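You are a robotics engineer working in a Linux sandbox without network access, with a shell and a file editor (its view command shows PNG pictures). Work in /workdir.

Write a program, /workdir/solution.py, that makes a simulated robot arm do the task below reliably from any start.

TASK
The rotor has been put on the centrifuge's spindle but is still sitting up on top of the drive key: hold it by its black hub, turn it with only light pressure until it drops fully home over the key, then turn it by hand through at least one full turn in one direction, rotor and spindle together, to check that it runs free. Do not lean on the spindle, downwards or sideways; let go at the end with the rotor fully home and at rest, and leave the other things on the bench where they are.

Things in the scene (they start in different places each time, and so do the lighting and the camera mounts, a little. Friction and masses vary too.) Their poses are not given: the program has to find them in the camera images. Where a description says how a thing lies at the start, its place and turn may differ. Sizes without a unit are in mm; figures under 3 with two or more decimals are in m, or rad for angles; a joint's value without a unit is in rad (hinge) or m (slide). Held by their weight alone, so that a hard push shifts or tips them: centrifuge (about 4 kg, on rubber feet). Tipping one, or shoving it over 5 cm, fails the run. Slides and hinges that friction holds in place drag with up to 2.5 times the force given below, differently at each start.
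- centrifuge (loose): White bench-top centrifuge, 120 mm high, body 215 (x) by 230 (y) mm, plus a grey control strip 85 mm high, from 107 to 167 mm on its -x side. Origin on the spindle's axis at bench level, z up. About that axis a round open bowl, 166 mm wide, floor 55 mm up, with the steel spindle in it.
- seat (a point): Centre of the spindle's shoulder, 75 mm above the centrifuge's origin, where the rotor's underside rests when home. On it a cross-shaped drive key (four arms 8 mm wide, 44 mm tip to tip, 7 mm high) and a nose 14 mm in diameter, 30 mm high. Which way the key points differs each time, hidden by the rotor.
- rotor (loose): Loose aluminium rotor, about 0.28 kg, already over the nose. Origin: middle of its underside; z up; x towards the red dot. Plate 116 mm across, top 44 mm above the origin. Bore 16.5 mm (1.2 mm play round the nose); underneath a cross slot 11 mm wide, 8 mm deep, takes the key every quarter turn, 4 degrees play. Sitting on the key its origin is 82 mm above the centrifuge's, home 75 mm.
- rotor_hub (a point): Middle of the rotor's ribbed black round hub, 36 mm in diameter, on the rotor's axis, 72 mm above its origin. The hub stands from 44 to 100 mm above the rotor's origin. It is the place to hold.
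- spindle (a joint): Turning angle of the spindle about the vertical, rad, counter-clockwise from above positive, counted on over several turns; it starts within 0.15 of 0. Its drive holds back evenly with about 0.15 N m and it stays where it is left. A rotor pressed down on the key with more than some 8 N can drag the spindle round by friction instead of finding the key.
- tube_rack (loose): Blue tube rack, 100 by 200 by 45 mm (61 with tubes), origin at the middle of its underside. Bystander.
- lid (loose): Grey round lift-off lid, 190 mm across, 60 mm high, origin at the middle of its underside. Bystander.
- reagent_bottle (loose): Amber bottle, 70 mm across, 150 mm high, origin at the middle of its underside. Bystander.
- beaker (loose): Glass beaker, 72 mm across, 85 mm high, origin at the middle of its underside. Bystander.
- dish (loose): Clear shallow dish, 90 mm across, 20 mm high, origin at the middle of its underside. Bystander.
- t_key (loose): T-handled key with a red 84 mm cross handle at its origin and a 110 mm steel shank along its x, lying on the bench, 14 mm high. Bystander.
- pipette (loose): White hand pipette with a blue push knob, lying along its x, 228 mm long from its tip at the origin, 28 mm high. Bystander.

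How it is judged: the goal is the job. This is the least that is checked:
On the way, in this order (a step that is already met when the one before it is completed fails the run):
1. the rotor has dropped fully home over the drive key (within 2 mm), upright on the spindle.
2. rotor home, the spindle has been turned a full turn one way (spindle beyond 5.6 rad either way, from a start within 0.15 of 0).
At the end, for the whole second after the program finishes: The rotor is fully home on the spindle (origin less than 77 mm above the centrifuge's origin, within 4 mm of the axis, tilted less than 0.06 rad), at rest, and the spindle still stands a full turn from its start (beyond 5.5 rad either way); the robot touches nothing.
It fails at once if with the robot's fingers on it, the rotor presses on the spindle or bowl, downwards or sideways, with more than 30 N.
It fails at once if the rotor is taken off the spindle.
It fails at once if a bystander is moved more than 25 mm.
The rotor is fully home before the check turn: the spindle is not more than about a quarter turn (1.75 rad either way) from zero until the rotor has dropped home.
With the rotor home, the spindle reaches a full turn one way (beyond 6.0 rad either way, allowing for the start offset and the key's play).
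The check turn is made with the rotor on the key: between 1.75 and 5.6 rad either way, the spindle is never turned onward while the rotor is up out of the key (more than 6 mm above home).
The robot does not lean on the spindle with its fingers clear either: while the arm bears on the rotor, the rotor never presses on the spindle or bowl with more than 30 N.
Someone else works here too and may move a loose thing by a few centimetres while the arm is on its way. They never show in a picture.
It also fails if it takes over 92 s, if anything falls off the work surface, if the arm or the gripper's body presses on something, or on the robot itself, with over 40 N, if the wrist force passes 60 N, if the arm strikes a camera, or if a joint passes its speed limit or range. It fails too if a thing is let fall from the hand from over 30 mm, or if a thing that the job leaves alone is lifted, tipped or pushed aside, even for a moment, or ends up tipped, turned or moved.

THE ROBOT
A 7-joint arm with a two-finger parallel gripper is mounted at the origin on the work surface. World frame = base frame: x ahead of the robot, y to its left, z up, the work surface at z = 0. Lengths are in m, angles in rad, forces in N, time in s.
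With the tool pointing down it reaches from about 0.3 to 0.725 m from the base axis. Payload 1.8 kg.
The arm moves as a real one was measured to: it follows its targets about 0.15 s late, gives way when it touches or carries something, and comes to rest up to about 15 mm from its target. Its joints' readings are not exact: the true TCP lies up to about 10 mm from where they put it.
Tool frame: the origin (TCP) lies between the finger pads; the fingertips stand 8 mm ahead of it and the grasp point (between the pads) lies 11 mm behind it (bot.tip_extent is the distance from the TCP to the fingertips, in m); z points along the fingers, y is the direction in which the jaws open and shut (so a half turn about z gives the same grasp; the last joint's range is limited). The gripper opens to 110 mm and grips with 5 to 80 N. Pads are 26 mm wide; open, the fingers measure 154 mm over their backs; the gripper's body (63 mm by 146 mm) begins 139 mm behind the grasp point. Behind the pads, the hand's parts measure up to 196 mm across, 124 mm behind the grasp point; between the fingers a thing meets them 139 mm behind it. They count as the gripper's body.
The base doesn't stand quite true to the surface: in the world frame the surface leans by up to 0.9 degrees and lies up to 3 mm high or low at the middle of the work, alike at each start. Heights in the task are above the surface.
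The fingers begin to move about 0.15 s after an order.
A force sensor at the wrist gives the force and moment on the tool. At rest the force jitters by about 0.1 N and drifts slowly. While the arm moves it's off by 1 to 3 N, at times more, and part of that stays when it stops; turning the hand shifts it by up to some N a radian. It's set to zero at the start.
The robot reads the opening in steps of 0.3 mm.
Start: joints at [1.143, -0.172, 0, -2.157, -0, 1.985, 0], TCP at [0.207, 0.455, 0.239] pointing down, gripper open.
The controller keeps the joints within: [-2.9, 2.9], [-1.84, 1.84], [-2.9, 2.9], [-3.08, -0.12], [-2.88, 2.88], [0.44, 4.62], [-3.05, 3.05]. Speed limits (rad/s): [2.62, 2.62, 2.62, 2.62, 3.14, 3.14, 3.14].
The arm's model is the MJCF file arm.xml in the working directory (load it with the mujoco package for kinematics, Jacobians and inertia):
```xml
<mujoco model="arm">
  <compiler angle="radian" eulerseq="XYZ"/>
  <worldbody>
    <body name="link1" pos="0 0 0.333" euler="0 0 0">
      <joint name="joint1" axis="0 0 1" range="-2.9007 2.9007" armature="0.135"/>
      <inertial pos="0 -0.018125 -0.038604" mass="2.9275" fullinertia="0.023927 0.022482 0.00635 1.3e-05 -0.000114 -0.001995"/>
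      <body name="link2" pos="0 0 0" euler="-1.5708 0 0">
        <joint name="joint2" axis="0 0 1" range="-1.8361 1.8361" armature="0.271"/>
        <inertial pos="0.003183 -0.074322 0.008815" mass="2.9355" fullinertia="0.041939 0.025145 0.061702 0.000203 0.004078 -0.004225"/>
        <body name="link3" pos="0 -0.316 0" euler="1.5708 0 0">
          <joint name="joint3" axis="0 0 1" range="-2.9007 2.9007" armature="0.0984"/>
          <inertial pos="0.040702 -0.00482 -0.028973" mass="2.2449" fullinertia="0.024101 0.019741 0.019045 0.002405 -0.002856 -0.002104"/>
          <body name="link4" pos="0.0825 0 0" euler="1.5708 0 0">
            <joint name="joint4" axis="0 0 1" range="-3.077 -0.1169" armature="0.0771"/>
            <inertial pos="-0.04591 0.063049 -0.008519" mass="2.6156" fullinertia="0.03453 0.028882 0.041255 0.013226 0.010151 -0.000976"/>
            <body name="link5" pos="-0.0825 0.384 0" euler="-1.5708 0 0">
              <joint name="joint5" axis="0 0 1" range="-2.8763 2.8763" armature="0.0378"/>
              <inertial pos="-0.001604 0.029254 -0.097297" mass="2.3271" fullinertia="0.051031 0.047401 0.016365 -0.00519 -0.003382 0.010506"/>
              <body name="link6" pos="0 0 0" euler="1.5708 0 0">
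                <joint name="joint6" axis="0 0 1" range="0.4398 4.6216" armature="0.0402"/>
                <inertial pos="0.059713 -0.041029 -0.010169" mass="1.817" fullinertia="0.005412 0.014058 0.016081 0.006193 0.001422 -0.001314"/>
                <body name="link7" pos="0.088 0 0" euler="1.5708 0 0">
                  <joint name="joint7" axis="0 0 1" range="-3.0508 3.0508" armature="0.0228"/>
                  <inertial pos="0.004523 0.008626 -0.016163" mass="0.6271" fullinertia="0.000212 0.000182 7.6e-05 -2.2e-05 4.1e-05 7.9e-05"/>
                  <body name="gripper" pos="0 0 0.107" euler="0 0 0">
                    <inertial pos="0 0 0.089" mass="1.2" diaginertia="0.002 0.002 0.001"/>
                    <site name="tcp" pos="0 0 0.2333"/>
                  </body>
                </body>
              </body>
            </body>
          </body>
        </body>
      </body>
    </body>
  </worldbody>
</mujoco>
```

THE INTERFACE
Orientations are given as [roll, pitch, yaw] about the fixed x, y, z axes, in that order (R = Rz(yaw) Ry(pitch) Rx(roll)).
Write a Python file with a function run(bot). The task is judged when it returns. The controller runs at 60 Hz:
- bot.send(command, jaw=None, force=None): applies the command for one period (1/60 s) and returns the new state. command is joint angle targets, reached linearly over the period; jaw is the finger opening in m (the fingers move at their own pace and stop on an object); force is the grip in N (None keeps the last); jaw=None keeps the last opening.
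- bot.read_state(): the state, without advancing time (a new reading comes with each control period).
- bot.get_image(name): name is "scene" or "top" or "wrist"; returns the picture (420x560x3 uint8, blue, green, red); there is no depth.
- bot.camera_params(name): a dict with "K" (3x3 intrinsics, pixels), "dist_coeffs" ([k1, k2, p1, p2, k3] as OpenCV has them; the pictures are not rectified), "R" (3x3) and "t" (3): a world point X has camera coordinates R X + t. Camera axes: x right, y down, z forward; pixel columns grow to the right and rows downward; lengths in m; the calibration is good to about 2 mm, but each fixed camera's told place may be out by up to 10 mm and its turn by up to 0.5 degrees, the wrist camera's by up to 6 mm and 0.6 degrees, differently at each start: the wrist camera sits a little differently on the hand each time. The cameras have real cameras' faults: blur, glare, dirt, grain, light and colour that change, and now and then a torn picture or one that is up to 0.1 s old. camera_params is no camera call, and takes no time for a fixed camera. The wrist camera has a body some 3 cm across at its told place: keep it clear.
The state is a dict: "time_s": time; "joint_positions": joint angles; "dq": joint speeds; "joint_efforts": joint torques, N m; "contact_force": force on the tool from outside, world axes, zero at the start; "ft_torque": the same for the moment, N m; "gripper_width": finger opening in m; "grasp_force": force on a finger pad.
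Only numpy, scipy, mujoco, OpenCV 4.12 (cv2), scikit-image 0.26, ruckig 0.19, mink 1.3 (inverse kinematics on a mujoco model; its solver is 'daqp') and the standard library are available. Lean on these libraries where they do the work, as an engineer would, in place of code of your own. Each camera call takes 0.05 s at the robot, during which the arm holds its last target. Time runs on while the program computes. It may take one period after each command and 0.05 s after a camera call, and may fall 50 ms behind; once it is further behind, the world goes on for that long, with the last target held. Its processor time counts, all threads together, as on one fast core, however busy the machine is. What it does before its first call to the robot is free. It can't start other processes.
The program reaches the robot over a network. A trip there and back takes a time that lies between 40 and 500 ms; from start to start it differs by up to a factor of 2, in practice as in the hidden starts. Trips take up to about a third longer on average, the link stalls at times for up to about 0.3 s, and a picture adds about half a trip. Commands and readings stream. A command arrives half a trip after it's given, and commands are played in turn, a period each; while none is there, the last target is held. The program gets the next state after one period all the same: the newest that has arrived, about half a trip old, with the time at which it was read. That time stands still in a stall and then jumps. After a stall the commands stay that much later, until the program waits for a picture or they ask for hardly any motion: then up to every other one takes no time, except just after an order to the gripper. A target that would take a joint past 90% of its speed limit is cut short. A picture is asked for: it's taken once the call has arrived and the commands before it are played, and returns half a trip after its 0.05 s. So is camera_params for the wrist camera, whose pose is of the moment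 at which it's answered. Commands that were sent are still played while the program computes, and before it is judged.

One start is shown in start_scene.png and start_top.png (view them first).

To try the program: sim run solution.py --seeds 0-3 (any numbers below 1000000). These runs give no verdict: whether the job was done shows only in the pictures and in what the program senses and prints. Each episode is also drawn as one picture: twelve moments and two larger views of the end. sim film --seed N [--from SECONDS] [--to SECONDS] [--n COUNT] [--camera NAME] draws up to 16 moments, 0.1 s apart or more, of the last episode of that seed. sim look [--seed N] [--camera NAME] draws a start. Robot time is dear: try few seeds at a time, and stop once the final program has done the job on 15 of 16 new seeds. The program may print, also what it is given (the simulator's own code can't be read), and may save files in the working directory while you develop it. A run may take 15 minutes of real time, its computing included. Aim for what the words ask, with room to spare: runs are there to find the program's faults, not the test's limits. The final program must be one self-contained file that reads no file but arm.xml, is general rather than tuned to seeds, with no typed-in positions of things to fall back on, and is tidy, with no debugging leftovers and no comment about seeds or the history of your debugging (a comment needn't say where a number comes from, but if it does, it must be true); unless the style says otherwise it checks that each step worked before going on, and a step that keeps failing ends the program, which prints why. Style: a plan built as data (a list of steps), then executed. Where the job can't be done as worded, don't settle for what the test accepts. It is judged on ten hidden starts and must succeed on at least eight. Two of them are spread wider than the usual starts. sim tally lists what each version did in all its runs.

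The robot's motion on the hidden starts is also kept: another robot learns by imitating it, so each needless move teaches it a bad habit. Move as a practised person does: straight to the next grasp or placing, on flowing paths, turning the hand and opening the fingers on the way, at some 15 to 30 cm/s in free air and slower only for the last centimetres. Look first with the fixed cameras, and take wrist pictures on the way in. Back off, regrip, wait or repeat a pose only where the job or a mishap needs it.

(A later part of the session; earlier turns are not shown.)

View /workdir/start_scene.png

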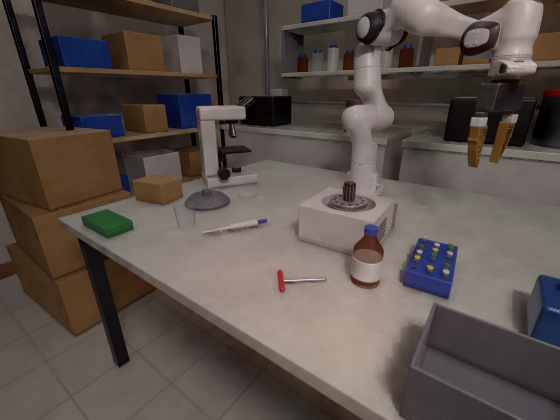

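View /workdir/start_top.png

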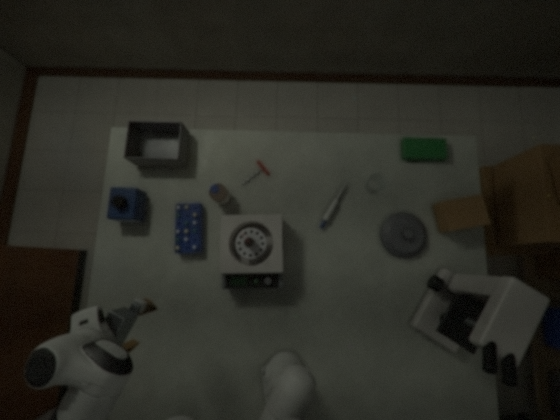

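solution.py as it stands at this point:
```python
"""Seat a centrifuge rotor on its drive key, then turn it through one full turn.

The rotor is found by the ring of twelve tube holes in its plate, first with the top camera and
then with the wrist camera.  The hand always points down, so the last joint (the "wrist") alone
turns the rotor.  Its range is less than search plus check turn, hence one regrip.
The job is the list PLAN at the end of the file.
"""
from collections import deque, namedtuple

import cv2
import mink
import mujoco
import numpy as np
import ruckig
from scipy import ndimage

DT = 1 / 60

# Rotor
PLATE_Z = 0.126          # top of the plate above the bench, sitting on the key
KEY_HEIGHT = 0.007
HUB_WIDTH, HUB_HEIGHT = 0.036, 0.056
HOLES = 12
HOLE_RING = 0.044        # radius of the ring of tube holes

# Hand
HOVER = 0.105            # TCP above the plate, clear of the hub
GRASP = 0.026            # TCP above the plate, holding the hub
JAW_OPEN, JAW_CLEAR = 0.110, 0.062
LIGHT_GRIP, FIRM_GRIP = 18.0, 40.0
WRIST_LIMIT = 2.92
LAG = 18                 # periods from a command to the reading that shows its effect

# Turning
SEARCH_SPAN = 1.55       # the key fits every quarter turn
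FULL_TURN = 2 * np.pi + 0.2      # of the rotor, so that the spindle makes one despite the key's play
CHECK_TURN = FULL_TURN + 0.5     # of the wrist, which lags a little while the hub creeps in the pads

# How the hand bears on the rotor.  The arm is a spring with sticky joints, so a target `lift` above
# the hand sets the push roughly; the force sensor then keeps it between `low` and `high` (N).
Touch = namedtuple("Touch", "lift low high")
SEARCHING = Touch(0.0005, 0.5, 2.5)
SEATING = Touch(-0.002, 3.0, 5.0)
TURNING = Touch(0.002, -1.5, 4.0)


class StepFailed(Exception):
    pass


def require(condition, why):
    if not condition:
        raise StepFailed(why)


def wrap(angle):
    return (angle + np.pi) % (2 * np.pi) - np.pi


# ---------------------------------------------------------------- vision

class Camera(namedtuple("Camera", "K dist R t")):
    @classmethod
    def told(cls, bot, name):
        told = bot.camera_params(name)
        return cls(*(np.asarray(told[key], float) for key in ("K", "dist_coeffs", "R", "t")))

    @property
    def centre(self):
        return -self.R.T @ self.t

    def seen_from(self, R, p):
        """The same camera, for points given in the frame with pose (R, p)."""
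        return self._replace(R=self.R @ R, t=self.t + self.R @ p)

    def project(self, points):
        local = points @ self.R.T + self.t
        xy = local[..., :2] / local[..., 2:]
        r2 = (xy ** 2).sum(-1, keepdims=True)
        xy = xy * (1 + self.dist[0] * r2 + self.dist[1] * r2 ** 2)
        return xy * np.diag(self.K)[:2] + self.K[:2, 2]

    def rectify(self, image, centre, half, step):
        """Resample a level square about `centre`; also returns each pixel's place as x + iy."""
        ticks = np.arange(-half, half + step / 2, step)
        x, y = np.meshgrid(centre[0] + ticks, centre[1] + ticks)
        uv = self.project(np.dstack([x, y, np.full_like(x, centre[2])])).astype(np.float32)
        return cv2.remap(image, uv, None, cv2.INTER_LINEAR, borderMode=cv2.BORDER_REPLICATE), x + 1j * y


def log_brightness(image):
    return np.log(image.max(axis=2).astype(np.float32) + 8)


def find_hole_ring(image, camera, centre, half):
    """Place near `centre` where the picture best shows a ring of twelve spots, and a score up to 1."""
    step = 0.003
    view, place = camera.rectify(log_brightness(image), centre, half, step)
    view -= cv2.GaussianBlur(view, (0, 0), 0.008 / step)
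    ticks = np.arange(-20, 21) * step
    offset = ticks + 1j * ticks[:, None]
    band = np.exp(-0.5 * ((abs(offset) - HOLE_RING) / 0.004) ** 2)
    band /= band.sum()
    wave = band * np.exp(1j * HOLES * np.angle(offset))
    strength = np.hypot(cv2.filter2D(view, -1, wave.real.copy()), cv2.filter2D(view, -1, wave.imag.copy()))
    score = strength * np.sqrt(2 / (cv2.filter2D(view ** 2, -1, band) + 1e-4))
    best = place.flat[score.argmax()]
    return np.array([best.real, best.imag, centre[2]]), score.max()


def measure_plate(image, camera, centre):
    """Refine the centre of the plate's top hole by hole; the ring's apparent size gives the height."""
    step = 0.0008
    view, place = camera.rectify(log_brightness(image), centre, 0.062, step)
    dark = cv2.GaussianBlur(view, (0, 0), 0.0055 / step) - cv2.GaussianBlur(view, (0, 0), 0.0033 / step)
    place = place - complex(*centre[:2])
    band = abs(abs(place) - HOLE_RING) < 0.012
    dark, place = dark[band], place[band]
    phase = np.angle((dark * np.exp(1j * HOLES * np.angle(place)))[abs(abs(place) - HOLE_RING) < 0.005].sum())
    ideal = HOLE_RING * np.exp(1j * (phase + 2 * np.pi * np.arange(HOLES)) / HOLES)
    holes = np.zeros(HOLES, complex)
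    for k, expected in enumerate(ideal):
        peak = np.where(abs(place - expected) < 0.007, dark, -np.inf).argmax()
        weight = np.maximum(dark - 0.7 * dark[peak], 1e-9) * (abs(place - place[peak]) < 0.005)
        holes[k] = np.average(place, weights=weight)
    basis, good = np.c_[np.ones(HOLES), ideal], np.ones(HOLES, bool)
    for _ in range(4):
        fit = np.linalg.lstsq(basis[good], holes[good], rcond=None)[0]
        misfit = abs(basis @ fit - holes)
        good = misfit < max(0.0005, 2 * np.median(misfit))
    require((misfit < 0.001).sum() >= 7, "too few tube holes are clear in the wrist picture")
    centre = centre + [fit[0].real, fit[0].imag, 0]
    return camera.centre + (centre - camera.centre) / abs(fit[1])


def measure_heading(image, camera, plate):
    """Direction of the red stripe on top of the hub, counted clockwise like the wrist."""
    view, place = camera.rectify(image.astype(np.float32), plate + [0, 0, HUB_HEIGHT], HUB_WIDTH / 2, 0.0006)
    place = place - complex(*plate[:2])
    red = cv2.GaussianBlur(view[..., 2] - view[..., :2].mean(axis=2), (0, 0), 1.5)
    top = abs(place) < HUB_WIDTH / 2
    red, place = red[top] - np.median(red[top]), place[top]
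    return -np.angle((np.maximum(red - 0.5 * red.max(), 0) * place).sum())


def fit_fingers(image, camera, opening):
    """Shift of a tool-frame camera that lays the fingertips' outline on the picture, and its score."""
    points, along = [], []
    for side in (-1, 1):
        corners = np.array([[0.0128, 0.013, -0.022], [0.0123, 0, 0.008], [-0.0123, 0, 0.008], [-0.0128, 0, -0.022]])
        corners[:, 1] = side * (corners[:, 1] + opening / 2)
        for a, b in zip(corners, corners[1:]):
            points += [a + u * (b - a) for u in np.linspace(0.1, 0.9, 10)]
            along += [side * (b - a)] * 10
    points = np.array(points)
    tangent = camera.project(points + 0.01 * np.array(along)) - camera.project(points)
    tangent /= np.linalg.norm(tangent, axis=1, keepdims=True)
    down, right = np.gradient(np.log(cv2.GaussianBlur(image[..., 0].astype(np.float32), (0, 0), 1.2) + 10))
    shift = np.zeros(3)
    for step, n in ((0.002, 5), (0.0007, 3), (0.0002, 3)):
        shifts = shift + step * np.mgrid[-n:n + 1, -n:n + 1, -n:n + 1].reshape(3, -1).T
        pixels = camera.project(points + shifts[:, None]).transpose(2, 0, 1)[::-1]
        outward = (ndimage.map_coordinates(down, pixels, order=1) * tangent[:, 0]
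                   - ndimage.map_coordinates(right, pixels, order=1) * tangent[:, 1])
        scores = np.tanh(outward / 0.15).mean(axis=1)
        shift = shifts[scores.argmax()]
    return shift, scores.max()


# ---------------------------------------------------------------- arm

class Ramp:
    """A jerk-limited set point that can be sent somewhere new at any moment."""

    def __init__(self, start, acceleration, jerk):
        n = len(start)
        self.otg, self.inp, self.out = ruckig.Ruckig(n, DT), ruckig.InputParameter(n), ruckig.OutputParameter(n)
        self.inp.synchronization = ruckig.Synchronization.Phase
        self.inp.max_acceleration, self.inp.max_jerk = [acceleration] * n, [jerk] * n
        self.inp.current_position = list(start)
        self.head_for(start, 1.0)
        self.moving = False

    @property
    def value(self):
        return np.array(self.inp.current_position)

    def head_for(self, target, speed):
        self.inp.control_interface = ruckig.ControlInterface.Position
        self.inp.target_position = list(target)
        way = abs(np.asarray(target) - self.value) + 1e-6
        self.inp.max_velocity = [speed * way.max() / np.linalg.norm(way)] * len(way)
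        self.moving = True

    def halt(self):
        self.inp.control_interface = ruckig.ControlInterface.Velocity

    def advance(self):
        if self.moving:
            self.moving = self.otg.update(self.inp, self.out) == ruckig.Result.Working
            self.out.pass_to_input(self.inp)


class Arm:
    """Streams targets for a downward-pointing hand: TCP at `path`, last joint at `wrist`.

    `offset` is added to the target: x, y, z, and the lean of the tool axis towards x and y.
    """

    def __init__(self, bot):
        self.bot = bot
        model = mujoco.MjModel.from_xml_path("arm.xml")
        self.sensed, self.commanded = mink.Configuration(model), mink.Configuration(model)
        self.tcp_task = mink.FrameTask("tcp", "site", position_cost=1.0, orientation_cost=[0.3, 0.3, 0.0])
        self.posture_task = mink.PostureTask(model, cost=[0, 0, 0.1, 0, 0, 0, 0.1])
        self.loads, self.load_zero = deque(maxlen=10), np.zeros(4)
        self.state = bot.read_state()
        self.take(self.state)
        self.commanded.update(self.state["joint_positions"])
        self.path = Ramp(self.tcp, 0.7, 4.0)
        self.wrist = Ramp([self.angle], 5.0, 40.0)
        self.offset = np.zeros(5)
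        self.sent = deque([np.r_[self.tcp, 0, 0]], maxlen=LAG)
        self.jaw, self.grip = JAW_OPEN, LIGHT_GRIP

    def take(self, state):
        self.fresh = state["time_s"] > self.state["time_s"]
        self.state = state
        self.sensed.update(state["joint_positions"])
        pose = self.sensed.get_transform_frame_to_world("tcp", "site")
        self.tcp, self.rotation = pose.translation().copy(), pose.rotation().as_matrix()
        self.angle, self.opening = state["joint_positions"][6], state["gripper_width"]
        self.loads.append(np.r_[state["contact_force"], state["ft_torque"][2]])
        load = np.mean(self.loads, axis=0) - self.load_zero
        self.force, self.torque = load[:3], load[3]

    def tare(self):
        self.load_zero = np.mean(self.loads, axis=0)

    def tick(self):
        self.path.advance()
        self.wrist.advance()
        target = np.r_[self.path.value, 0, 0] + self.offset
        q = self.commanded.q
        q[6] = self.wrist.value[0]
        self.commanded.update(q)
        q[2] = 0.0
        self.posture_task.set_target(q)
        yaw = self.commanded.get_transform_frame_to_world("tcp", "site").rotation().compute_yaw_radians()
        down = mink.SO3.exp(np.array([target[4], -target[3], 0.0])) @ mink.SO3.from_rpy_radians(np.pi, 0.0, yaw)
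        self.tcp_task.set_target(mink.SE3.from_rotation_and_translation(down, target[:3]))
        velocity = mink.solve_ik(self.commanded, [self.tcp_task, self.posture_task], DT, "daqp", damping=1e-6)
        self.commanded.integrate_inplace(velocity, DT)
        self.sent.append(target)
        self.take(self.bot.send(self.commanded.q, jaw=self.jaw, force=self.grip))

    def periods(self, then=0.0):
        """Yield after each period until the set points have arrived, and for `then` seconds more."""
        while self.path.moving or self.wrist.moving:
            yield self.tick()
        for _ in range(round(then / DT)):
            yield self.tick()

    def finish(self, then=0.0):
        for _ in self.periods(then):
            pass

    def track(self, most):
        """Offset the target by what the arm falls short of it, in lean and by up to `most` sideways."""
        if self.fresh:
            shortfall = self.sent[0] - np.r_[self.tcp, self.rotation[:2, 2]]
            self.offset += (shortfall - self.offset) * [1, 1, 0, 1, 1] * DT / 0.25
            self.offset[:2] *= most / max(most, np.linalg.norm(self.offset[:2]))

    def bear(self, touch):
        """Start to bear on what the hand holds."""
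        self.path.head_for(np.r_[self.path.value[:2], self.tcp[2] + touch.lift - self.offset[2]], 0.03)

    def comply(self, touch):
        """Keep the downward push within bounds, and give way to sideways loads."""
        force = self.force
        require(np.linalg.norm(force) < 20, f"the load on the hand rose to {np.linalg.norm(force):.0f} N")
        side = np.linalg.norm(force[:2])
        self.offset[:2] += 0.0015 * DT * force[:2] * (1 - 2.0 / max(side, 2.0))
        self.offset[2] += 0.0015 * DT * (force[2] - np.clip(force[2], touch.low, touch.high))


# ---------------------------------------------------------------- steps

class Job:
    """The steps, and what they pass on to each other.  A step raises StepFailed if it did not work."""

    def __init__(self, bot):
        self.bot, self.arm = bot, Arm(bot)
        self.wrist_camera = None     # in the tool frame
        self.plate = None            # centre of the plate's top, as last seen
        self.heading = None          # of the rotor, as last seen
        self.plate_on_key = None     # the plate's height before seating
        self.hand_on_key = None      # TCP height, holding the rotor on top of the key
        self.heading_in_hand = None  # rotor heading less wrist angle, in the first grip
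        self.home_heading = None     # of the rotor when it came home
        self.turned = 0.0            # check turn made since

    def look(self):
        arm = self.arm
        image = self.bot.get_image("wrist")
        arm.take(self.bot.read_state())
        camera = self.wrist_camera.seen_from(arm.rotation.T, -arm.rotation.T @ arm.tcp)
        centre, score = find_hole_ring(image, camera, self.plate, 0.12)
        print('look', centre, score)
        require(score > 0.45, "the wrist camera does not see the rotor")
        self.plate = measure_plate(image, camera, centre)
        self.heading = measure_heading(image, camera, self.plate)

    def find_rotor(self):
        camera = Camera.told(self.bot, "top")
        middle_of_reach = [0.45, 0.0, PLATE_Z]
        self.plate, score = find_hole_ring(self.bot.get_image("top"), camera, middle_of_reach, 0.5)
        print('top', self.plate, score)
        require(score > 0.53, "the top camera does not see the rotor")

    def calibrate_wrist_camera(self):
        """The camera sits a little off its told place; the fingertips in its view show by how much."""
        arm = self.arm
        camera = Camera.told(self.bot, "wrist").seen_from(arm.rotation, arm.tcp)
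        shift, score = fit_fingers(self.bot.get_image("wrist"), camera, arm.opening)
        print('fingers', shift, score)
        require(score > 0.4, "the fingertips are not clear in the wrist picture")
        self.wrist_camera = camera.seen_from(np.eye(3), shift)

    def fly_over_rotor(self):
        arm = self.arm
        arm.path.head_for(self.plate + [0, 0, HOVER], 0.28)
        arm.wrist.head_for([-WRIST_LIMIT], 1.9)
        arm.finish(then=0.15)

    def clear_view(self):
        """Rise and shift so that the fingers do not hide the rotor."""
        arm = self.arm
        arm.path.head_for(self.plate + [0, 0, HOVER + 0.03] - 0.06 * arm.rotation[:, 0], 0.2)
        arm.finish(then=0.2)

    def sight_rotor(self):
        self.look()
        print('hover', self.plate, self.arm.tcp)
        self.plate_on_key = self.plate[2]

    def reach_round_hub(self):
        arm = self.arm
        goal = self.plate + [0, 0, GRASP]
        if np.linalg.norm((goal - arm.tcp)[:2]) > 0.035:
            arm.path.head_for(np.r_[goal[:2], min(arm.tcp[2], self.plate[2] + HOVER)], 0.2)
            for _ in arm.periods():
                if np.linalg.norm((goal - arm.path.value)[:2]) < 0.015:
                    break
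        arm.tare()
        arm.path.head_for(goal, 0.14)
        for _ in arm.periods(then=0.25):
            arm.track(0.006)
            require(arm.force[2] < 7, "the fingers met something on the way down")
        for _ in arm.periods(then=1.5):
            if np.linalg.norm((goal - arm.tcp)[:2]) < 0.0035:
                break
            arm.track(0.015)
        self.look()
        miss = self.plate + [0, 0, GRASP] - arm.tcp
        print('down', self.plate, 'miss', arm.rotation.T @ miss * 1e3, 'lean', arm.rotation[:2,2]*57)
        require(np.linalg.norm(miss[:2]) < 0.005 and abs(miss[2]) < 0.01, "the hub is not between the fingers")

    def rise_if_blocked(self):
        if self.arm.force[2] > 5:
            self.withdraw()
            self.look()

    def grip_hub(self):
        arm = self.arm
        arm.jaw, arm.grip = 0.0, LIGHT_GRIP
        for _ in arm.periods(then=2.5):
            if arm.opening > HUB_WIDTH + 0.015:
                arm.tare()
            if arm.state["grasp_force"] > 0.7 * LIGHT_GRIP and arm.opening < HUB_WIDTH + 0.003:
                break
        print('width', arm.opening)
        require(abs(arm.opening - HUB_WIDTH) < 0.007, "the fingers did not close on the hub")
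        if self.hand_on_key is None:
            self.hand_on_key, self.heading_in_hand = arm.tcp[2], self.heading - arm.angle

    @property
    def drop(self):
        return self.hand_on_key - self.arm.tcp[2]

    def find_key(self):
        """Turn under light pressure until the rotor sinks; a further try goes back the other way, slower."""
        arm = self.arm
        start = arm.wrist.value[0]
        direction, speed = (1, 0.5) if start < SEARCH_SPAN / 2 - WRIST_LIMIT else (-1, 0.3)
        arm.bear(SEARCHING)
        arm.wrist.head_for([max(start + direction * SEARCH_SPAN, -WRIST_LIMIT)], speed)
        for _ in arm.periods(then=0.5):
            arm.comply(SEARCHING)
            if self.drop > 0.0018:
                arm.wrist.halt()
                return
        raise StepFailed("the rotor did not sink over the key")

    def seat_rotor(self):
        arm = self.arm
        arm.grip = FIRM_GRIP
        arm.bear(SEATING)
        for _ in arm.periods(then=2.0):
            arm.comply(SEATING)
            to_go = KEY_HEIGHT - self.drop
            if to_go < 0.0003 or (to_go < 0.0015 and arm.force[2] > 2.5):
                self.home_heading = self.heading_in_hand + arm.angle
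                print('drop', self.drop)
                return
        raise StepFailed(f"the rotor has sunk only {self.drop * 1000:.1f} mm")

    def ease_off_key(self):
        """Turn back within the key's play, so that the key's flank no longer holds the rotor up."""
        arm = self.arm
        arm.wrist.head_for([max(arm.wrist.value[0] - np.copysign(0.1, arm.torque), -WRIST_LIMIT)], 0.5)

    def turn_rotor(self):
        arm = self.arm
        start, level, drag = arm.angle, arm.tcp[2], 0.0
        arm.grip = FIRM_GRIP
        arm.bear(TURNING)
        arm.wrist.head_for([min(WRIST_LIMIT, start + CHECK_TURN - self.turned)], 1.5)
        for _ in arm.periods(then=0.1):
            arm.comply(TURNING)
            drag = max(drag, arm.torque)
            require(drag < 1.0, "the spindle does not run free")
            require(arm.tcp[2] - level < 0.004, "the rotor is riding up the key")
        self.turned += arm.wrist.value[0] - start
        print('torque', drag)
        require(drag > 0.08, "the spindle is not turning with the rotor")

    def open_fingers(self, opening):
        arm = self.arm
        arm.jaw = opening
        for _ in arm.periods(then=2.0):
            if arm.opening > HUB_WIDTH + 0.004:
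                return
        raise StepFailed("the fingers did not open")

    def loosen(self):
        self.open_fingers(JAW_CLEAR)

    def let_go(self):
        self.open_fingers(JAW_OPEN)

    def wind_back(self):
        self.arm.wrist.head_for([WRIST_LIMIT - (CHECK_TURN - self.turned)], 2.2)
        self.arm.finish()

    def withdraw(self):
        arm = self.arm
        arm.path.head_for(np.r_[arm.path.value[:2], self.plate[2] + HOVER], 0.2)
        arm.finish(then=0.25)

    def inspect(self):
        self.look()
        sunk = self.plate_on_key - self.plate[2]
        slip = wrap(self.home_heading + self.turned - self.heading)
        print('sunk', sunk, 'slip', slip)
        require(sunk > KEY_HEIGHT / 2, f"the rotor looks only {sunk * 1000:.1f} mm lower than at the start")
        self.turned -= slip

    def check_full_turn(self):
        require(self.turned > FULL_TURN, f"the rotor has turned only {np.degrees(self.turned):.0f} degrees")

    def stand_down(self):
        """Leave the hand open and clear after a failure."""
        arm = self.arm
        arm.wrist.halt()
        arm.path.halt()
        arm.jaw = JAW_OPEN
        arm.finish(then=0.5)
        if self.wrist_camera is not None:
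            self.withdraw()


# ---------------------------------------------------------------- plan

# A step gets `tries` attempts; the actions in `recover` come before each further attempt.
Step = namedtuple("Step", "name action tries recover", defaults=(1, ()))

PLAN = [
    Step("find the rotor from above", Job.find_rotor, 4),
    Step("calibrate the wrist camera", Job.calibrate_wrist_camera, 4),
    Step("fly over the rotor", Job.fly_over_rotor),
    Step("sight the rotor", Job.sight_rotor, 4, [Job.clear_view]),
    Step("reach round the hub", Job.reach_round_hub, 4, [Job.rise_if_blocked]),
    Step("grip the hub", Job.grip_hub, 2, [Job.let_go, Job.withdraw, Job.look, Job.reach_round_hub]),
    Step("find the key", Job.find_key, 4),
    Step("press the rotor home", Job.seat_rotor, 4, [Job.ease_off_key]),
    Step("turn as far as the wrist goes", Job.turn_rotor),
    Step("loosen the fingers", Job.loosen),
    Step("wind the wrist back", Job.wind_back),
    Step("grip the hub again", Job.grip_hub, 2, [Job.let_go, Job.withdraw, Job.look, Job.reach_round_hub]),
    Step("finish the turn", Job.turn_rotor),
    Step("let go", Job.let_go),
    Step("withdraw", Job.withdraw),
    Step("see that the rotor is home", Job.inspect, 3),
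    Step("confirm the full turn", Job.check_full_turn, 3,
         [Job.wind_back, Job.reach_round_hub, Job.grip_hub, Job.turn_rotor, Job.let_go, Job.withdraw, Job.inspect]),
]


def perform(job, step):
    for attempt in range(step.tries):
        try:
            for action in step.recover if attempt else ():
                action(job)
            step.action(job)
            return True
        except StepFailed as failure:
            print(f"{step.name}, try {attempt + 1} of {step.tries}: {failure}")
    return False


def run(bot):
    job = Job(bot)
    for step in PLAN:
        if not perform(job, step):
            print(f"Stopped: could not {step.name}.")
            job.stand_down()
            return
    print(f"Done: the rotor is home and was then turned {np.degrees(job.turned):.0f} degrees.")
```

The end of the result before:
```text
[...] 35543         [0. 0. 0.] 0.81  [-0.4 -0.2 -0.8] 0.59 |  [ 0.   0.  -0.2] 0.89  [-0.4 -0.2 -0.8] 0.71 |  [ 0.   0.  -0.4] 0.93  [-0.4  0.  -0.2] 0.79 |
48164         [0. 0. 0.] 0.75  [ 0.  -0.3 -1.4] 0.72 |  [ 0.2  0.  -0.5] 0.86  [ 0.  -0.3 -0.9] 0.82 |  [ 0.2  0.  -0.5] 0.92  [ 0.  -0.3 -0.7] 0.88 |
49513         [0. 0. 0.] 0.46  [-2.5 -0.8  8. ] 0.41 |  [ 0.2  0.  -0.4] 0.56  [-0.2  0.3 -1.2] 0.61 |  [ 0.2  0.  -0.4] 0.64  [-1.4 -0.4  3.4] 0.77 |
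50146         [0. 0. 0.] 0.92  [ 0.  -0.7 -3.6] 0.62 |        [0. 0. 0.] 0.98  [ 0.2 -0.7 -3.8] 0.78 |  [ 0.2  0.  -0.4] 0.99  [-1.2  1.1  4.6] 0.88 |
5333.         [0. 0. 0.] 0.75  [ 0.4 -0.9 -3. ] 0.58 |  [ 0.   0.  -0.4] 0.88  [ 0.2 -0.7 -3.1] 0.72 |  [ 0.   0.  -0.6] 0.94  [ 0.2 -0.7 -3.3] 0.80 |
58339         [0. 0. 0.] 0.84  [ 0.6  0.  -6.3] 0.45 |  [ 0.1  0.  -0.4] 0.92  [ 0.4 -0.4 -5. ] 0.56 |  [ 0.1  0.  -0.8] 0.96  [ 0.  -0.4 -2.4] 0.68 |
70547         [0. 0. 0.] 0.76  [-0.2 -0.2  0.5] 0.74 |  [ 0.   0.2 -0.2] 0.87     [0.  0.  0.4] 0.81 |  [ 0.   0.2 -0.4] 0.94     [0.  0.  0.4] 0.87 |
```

```bash
cd /workdir; cat > dev/edit3.py <<'E'
import re
s=open('solution.py').read()
def rep(a,b):
    global s
    assert s.count(a)==1,a
    s=s.replace(a,b)
s=re.sub(r"^ *print\('.*\n","",s,flags=re.M)
rep('''    down, right = np.gradient(np.log(cv2.GaussianBlur(image[..., 0].astype(np.float32), (0, 0), 1.2) + 10))
''','''    # The fingers are darker and more orange than what lies behind them.
    backdrop = np.log(cv2.GaussianBlur(image.astype(np.float32), (0, 0), 1.2) + 10) @ [3, 0, -2]
    down, right = np.gradient(backdrop)
''')
rep('''        camera = Camera.told(self.bot, "wrist").seen_from(arm.rotation, arm.tcp)
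''','''        camera = Camera.told(self.bot, "wrist")
        arm.take(self.bot.read_state())
        camera = camera.seen_from(arm.rotation, arm.tcp)
''')
rep('score > 0.4, "the fingertips','score > 0.5, "the fingertips')
rep('Job.calibrate_wrist_camera, 4)','Job.calibrate_wrist_camera, 4, [Job.fly_over_rotor])')
rep('''    print(f"Done: the rotor is home and was then turned {np.degrees(job.turned):.0f} degrees.")''',
'''    print(f"Done: the rotor is home, {job.sunk * 1000:.1f} mm lower, "
          f"and was then turned {np.degrees(job.turned):.0f} degrees.")''')
rep('''        sunk = self.plate_on_key - self.plate[2]
        slip = wrap(self.home_heading + self.turned - self.heading)
        require(sunk > KEY_HEIGHT / 2, f"the rotor looks only {sunk * 1000:.1f} mm lower than at the start")
        self.turned -= slip
''','''        self.sunk = self.plate_on_key - self.plate[2]
        require(self.sunk > KEY_HEIGHT / 2, f"the rotor looks only {self.sunk * 1000:.1f} mm lower than at the start")
        self.turned -= wrap(self.home_heading + self.turned - self.heading)
''')
rep('''    def inspect(self):
''','''    def inspect(self):
        """See how far the rotor has sunk, and take any slip in the pads off the turn made."""
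''')
rep('''check turn made since
''','''check turn made since
        self.sunk = None             # how much lower the plate looks at the end
''')
open('solution.py','w').write(s)
E
python dev/edit3.py; sim run solution.py --seeds 200-207; sed -n '/^class Arm/,$p' solution.py
```

```text
seed 200: ran (18.55 s)
  peaks (forces smoothed over 0.04 s; joint_speed as a share of its limit): {'wrist_N': 8.37, 'joint_speed': 0.69}
  printed:
    Done: the rotor is home, 7.3 mm lower, and was then turned 387 degrees.
seed 201: ran (19.22 s)
  peaks (forces smoothed over 0.04 s; joint_speed as a share of its limit): {'wrist_N': 7.84, 'joint_speed': 0.7}
  printed:
    Done: the rotor is home, 7.7 mm lower, and was then turned 386 degrees.
seed 202: ran (18.77 s)
  peaks (forces smoothed over 0.04 s; joint_speed as a share of its limit): {'wrist_N': 6.28, 'joint_speed': 0.69}
  printed:
    Done: the rotor is home, 7.9 mm lower, and was then turned 380 degrees.
seed 203: ran (19.92 s)
  peaks (forces smoothed over 0.04 s; joint_speed as a share of its limit): {'wrist_N': 8.32, 'joint_speed': 0.7}
  printed:
    Done: the rotor is home, 8.1 mm lower, and was then turned 388 degrees.
seed 204: ran (19.88 s)
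  peaks (forces smoothed over 0.04 s; joint_speed as a share of its limit): {'wrist_N': 8.44, 'joint_speed': 0.7}
  printed:
    Done: the rotor is home, 6.9 mm lower, and was then turned 389 degrees.
seed 205: ran (18.32 s)
  peaks (forces smoothed over 0.04 s; joint_speed as a share of its limit): {'wrist_N': 8.36, 'joint_speed': 0.69}
  printed:
    Done: the rotor is home, 8.1 mm lower, and was then turned 382 degrees.
seed 206: ran (19.21 s)
  peaks (forces smoothed over 0.04 s; joint_speed as a share of its limit): {'wrist_N': 8.1, 'joint_speed': 0.7}
  printed:
    Done: the rotor is home, 8.9 mm lower, and was then turned 388 degrees.
seed 207: ran (19.7 s)
  peaks (forces smoothed over 0.04 s; joint_speed as a share of its limit): {'wrist_N': 7.4, 'joint_speed': 0.7}
  printed:
    Done: the rotor is home, 8.6 mm lower, and was then turned 386 degrees.
seed 200 drawn, picture: /workdir/pics/film_30_200.png
seed 201 drawn, picture: /workdir/pics/film_30_201.png
seed 202 drawn, picture: /workdir/pics/film_30_202.png
seed 203 drawn, picture: /workdir/pics/film_30_203.png
seed 204 drawn, picture: /workdir/pics/film_30_204.png
seed 205 drawn, picture: /workdir/pics/film_30_205.png
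seed 206 drawn, picture: /workdir/pics/film_30_206.png
seed 207 drawn, picture: /workdir/pics/film_30_207.png
8 run
class Arm:
    """Streams targets for a downward-pointing hand: TCP at `path`, last joint at `wrist`.

    `offset` is added to the target: x, y, z, and the lean of the tool axis towards x and y.
    """

    def __init__(self, bot):
        self.bot = bot
        model = mujoco.MjModel.from_xml_path("arm.xml")
        self.sensed, self.commanded = mink.Configuration(model), mink.Configuration(model)
        self.tcp_task = mink.FrameTask("tcp", "site", position_cost=1.0, orientation_cost=[0.3, 0.3, 0.0])
        self.posture_task = mink.PostureTask(model, cost=[0, 0, 0.1, 0, 0, 0, 0.1])
        self.loads, self.load_zero = deque(maxlen=10), np.zeros(4)
        self.state = bot.read_state()
        self.take(self.state)
        self.commanded.update(self.state["joint_positions"])
        self.path = Ramp(self.tcp, 0.7, 4.0)
        self.wrist = Ramp([self.angle], 5.0, 40.0)
        self.offset = np.zeros(5)
        self.sent = deque([np.r_[self.tcp, 0, 0]], maxlen=LAG)
        self.jaw, self.grip = JAW_OPEN, LIGHT_GRIP

    def take(self, state):
        self.fresh = state["time_s"] > self.state["time_s"]
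        self.state = state
        self.sensed.update(state["joint_positions"])
        pose = self.sensed.get_transform_frame_to_world("tcp", "site")
        self.tcp, self.rotation = pose.translation().copy(), pose.rotation().as_matrix()
        self.angle, self.opening = state["joint_positions"][6], state["gripper_width"]
        self.loads.append(np.r_[state["contact_force"], state["ft_torque"][2]])
        load = np.mean(self.loads, axis=0) - self.load_zero
        self.force, self.torque = load[:3], load[3]

    def tare(self):
        self.load_zero = np.mean(self.loads, axis=0)

    def tick(self):
        self.path.advance()
        self.wrist.advance()
        target = np.r_[self.path.value, 0, 0] + self.offset
        q = self.commanded.q
        q[6] = self.wrist.value[0]
        self.commanded.update(q)
        q[2] = 0.0
        self.posture_task.set_target(q)
        yaw = self.commanded.get_transform_frame_to_world("tcp", "site").rotation().compute_yaw_radians()
        down = mink.SO3.exp(np.array([target[4], -target[3], 0.0])) @ mink.SO3.from_rpy_radians(np.pi, 0.0, yaw)
        self.tcp_task.set_target(mink.SE3.from_rotation_and_translation(down, target[:3]))
        velocity = mink.solve_ik(self.commanded, [self.tcp_task, self.posture_task], DT, "daqp", damping=1e-6)
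        self.commanded.integrate_inplace(velocity, DT)
        self.sent.append(target)
        self.take(self.bot.send(self.commanded.q, jaw=self.jaw, force=self.grip))

    def periods(self, then=0.0):
        """Yield after each period until the set points have arrived, and for `then` seconds more."""
        while self.path.moving or self.wrist.moving:
            yield self.tick()
        for _ in range(round(then / DT)):
            yield self.tick()

    def finish(self, then=0.0):
        for _ in self.periods(then):
            pass

    def track(self, most):
        """Offset the target by what the arm falls short of it, in lean and by up to `most` sideways."""
        if self.fresh:
            shortfall = self.sent[0] - np.r_[self.tcp, self.rotation[:2, 2]]
            self.offset += (shortfall - self.offset) * [1, 1, 0, 1, 1] * DT / 0.25
            self.offset[:2] *= most / max(most, np.linalg.norm(self.offset[:2]))

    def bear(self, touch):
        """Start to bear on what the hand holds."""
        self.path.head_for(np.r_[self.path.value[:2], self.tcp[2] + touch.lift - self.offset[2]], 0.03)

    def comply(self, touch):
        """Keep the downward push within bounds, and give way to sideways loads."""
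        force = self.force
        require(np.linalg.norm(force) < 20, f"the load on the hand rose to {np.linalg.norm(force):.0f} N")
        side = np.linalg.norm(force[:2])
        self.offset[:2] += 0.0015 * DT * force[:2] * (1 - 2.0 / max(side, 2.0))
        self.offset[2] += 0.0015 * DT * (force[2] - np.clip(force[2], touch.low, touch.high))


# ---------------------------------------------------------------- steps

class Job:
    """The steps, and what they pass on to each other.  A step raises StepFailed if it did not work."""

    def __init__(self, bot):
        self.bot, self.arm = bot, Arm(bot)
        self.wrist_camera = None     # in the tool frame
        self.plate = None            # centre of the plate's top, as last seen
        self.heading = None          # of the rotor, as last seen
        self.plate_on_key = None     # the plate's height before seating
        self.hand_on_key = None      # TCP height, holding the rotor on top of the key
        self.heading_in_hand = None  # rotor heading less wrist angle, in the first grip
        self.home_heading = None     # of the rotor when it came home
        self.turned = 0.0            # check turn made since
        self.sunk = None             # how much lower the plate looks at the end

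    def look(self):
        arm = self.arm
        image = self.bot.get_image("wrist")
        arm.take(self.bot.read_state())
        camera = self.wrist_camera.seen_from(arm.rotation.T, -arm.rotation.T @ arm.tcp)
        centre, score = find_hole_ring(image, camera, self.plate, 0.12)
        require(score > 0.45, "the wrist camera does not see the rotor")
        self.plate = measure_plate(image, camera, centre)
        self.heading = measure_heading(image, camera, self.plate)

    def find_rotor(self):
        camera = Camera.told(self.bot, "top")
        middle_of_reach = [0.45, 0.0, PLATE_Z]
        self.plate, score = find_hole_ring(self.bot.get_image("top"), camera, middle_of_reach, 0.5)
        require(score > 0.53, "the top camera does not see the rotor")

    def calibrate_wrist_camera(self):
        """The camera sits a little off its told place; the fingertips in its view show by how much."""
        arm = self.arm
        camera = Camera.told(self.bot, "wrist")
        arm.take(self.bot.read_state())
        camera = camera.seen_from(arm.rotation, arm.tcp)
        shift, score = fit_fingers(self.bot.get_image("wrist"), camera, arm.opening)
        require(score > 0.5, "the fingertips are not clear in the wrist picture")
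        self.wrist_camera = camera.seen_from(np.eye(3), shift)

    def fly_over_rotor(self):
        arm = self.arm
        arm.path.head_for(self.plate + [0, 0, HOVER], 0.28)
        arm.wrist.head_for([-WRIST_LIMIT], 1.9)
        arm.finish(then=0.15)

    def clear_view(self):
        """Rise and shift so that the fingers do not hide the rotor."""
        arm = self.arm
        arm.path.head_for(self.plate + [0, 0, HOVER + 0.03] - 0.06 * arm.rotation[:, 0], 0.2)
        arm.finish(then=0.2)

    def sight_rotor(self):
        self.look()
        self.plate_on_key = self.plate[2]

    def reach_round_hub(self):
        arm = self.arm
        goal = self.plate + [0, 0, GRASP]
        if np.linalg.norm((goal - arm.tcp)[:2]) > 0.035:
            arm.path.head_for(np.r_[goal[:2], min(arm.tcp[2], self.plate[2] + HOVER)], 0.2)
            for _ in arm.periods():
                if np.linalg.norm((goal - arm.path.value)[:2]) < 0.015:
                    break
        arm.tare()
        arm.path.head_for(goal, 0.14)
        for _ in arm.periods(then=0.25):
            arm.track(0.006)
            require(arm.force[2] < 7, "the fingers met something on the way down")
        for _ in arm.periods(then=1.5):
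            if np.linalg.norm((goal - arm.tcp)[:2]) < 0.0035:
                break
            arm.track(0.015)
        self.look()
        miss = self.plate + [0, 0, GRASP] - arm.tcp
        require(np.linalg.norm(miss[:2]) < 0.005 and abs(miss[2]) < 0.01, "the hub is not between the fingers")

    def rise_if_blocked(self):
        if self.arm.force[2] > 5:
            self.withdraw()
            self.look()

    def grip_hub(self):
        arm = self.arm
        arm.jaw, arm.grip = 0.0, LIGHT_GRIP
        for _ in arm.periods(then=2.5):
            if arm.opening > HUB_WIDTH + 0.015:
                arm.tare()
            if arm.state["grasp_force"] > 0.7 * LIGHT_GRIP and arm.opening < HUB_WIDTH + 0.003:
                break
        require(abs(arm.opening - HUB_WIDTH) < 0.007, "the fingers did not close on the hub")
        if self.hand_on_key is None:
            self.hand_on_key, self.heading_in_hand = arm.tcp[2], self.heading - arm.angle

    @property
    def drop(self):
        return self.hand_on_key - self.arm.tcp[2]

    def find_key(self):
        """Turn under light pressure until the rotor sinks; a further try goes back the other way, slower."""
        arm = self.arm
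        start = arm.wrist.value[0]
        direction, speed = (1, 0.5) if start < SEARCH_SPAN / 2 - WRIST_LIMIT else (-1, 0.3)
        arm.bear(SEARCHING)
        arm.wrist.head_for([max(start + direction * SEARCH_SPAN, -WRIST_LIMIT)], speed)
        for _ in arm.periods(then=0.5):
            arm.comply(SEARCHING)
            if self.drop > 0.0018:
                arm.wrist.halt()
                return
        raise StepFailed("the rotor did not sink over the key")

    def seat_rotor(self):
        arm = self.arm
        arm.grip = FIRM_GRIP
        arm.bear(SEATING)
        for _ in arm.periods(then=2.0):
            arm.comply(SEATING)
            to_go = KEY_HEIGHT - self.drop
            if to_go < 0.0003 or (to_go < 0.0015 and arm.force[2] > 2.5):
                self.home_heading = self.heading_in_hand + arm.angle
                return
        raise StepFailed(f"the rotor has sunk only {self.drop * 1000:.1f} mm")

    def ease_off_key(self):
        """Turn back within the key's play, so that the key's flank no longer holds the rotor up."""
        arm = self.arm
        arm.wrist.head_for([max(arm.wrist.value[0] - np.copysign(0.1, arm.torque), -WRIST_LIMIT)], 0.5)

    def turn_rotor(self):
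        arm = self.arm
        start, level, drag = arm.angle, arm.tcp[2], 0.0
        arm.grip = FIRM_GRIP
        arm.bear(TURNING)
        arm.wrist.head_for([min(WRIST_LIMIT, start + CHECK_TURN - self.turned)], 1.5)
        for _ in arm.periods(then=0.1):
            arm.comply(TURNING)
            drag = max(drag, arm.torque)
            require(drag < 1.0, "the spindle does not run free")
            require(arm.tcp[2] - level < 0.004, "the rotor is riding up the key")
        self.turned += arm.wrist.value[0] - start
        require(drag > 0.08, "the spindle is not turning with the rotor")

    def open_fingers(self, opening):
        arm = self.arm
        arm.jaw = opening
        for _ in arm.periods(then=2.0):
            if arm.opening > HUB_WIDTH + 0.004:
                return
        raise StepFailed("the fingers did not open")

    def loosen(self):
        self.open_fingers(JAW_CLEAR)

    def let_go(self):
        self.open_fingers(JAW_OPEN)

    def wind_back(self):
        self.arm.wrist.head_for([WRIST_LIMIT - (CHECK_TURN - self.turned)], 2.2)
        self.arm.finish()

    def withdraw(self):
        arm = self.arm
        arm.path.head_for(np.r_[arm.path.value[:2], self.plate[2] + HOVER], 0.2)
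        arm.finish(then=0.25)

    def inspect(self):
        """See how far the rotor has sunk, and take any slip in the pads off the turn made."""
        self.look()
        self.sunk = self.plate_on_key - self.plate[2]
        require(self.sunk > KEY_HEIGHT / 2, f"the rotor looks only {self.sunk * 1000:.1f} mm lower than at the start")
        self.turned -= wrap(self.home_heading + self.turned - self.heading)

    def check_full_turn(self):
        require(self.turned > FULL_TURN, f"the rotor has turned only {np.degrees(self.turned):.0f} degrees")

    def stand_down(self):
        """Leave the hand open and clear after a failure."""
        arm = self.arm
        arm.wrist.halt()
        arm.path.halt()
        arm.jaw = JAW_OPEN
        arm.finish(then=0.5)
        if self.wrist_camera is not None:
            self.withdraw()


# ---------------------------------------------------------------- plan

# A step gets `tries` attempts; the actions in `recover` come before each further attempt.
Step = namedtuple("Step", "name action tries recover", defaults=(1, ()))

PLAN = [
    Step("find the rotor from above", Job.find_rotor, 4),
    Step("calibrate the wrist camera", Job.calibrate_wrist_camera, 4, [Job.fly_over_rotor]),
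    Step("fly over the rotor", Job.fly_over_rotor),
    Step("sight the rotor", Job.sight_rotor, 4, [Job.clear_view]),
    Step("reach round the hub", Job.reach_round_hub, 4, [Job.rise_if_blocked]),
    Step("grip the hub", Job.grip_hub, 2, [Job.let_go, Job.withdraw, Job.look, Job.reach_round_hub]),
    Step("find the key", Job.find_key, 4),
    Step("press the rotor home", Job.seat_rotor, 4, [Job.ease_off_key]),
    Step("turn as far as the wrist goes", Job.turn_rotor),
    Step("loosen the fingers", Job.loosen),
    Step("wind the wrist back", Job.wind_back),
    Step("grip the hub again", Job.grip_hub, 2, [Job.let_go, Job.withdraw, Job.look, Job.reach_round_hub]),
    Step("finish the turn", Job.turn_rotor),
    Step("let go", Job.let_go),
    Step("withdraw", Job.withdraw),
    Step("see that the rotor is home", Job.inspect, 3),
    Step("confirm the full turn", Job.check_full_turn, 3,
         [Job.wind_back, Job.reach_round_hub, Job.grip_hub, Job.turn_rotor, Job.let_go, Job.withdraw, Job.inspect]),
]


def perform(job, step):
    for attempt in range(step.tries):
        try:
            for action in step.recover if attempt else ():
                action(job)
            step.action(job)
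            return True
        except StepFailed as failure:
            print(f"{step.name}, try {attempt + 1} of {step.tries}: {failure}")
    return False


def run(bot):
    job = Job(bot)
    for step in PLAN:
        if not perform(job, step):
            print(f"Stopped: could not {step.name}.")
            job.stand_down()
            return
    print(f"Done: the rotor is home, {job.sunk * 1000:.1f} mm lower, "
          f"and was then turned {np.degrees(job.turned):.0f} degrees.")
```

```bash
cd /workdir; sim run solution.py --seeds 208-215; sim tally; grep -n "print\|open(" solution.py
```

View /workdir/pics/film_30_204.png

```text
seed 208: ran (19.1 s)
  peaks (forces smoothed over 0.04 s; joint_speed as a share of its limit): {'wrist_N': 8.26, 'joint_speed': 0.69}
  printed:
    Done: the rotor is home, 8.4 mm lower, and was then turned 386 degrees.
seed 209: ran (19.39 s)
  peaks (forces smoothed over 0.04 s; joint_speed as a share of its limit): {'wrist_N': 6.85, 'joint_speed': 0.69}
  printed:
    Done: the rotor is home, 7.0 mm lower, and was then turned 386 degrees.
seed 210: ran (19.06 s)
  peaks (forces smoothed over 0.04 s; joint_speed as a share of its limit): {'wrist_N': 7.4, 'joint_speed': 0.7}
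  printed:
    Done: the rotor is home, 7.6 mm lower, and was then turned 382 degrees.
seed 211: ran (20.92 s)
  peaks (forces smoothed over 0.04 s; joint_speed as a share of its limit): {'wrist_N': 8.41, 'joint_speed': 0.7}
  printed:
    Done: the rotor is home, 7.1 mm lower, and was then turned 387 degrees.
seed 212: ran (19.47 s)
  peaks (forces smoothed over 0.04 s; joint_speed as a share of its limit): {'wrist_N': 8.27, 'joint_speed': 0.69}
  printed:
    Done: the rotor is home, 9.4 mm lower, and was then turned 395 degrees.
seed 213: ran (19.17 s)
  peaks (forces smoothed over 0.04 s; joint_speed as a share of its limit): {'wrist_N': 6.61, 'joint_speed': 0.7}
  printed:
    Done: the rotor is home, 8.4 mm lower, and was then turned 384 degrees.
seed 214: ran (20.18 s)
  peaks (forces smoothed over 0.04 s; joint_speed as a share of its limit): {'wrist_N': 6.12, 'joint_speed': 0.7}
  printed:
    Done: the rotor is home, 9.9 mm lower, and was then turned 389 degrees.
seed 215: ran (19.53 s)
  peaks (forces smoothed over 0.04 s; joint_speed as a share of its limit): {'wrist_N': 6.95, 'joint_speed': 0.69}
  printed:
    Done: the rotor is home, 9.8 mm lower, and was then turned 384 degrees.
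seed 208 drawn, picture: /workdir/pics/film_38_208.png
seed 209 drawn, picture: /workdir/pics/film_38_209.png
seed 210 drawn, picture: /workdir/pics/film_38_210.png
seed 211 drawn, picture: /workdir/pics/film_38_211.png
seed 212 drawn, picture: /workdir/pics/film_38_212.png
seed 213 drawn, picture: /workdir/pics/film_38_213.png
seed 214 drawn, picture: /workdir/pics/film_38_214.png
seed 215 drawn, picture: /workdir/pics/film_38_215.png
8 run
version 1, dev/probe.py: 8 runs, on seeds 0-7; peak wrist force 0 N, highest fall 0 mm, largest shift of a thing to be left alone 0 mm
version 2, dev/exp1.py: 3 runs, on seeds 0-2; peak wrist force 1 N, highest fall 0 mm, largest shift of a thing to be left alone 0 mm
version 3, dev/logged.py: 2 runs, on seeds 0-1; peak wrist force 13 N, highest fall 0 mm, largest shift of a thing to be left alone 0 mm
version 4, dev/logged.py: 4 runs, on seeds 0,2-4; peak wrist force 10 N, highest fall 0 mm, largest shift of a thing to be left alone 0 mm
version 5, dev/logged.py: 4 runs, on seeds 5-8; peak wrist force 9 N, highest fall 0 mm, largest shift of a thing to be left alone 0 mm
version 6, dev/logged.py: 1 runs, on seeds 9; peak wrist force 8 N, highest fall 0 mm, largest shift of a thing to be left alone 0 mm
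version 7, solution.py as it stands: 16 runs, on seeds 200-215; peak wrist force 8 N, highest fall 0 mm, largest shift of a thing to be left alone 0 mm
515:            print(f"{step.name}, try {attempt + 1} of {step.tries}: {failure}")
523:            print(f"Stopped: could not {step.name}.")
526:    print(f"Done: the rotor is home, {job.sunk * 1000:.1f} mm lower, "
```

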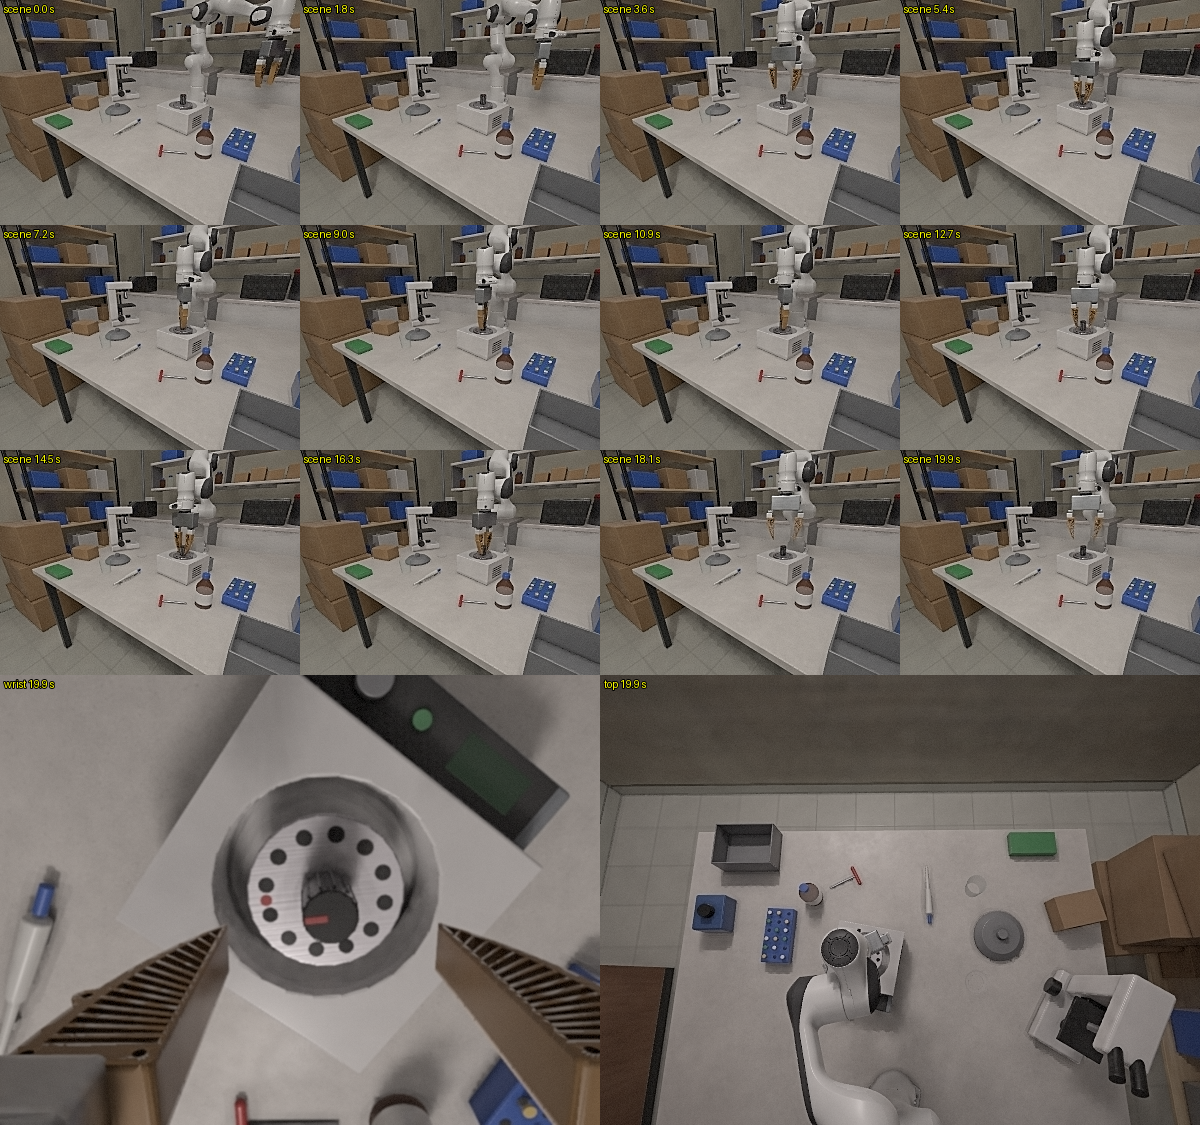

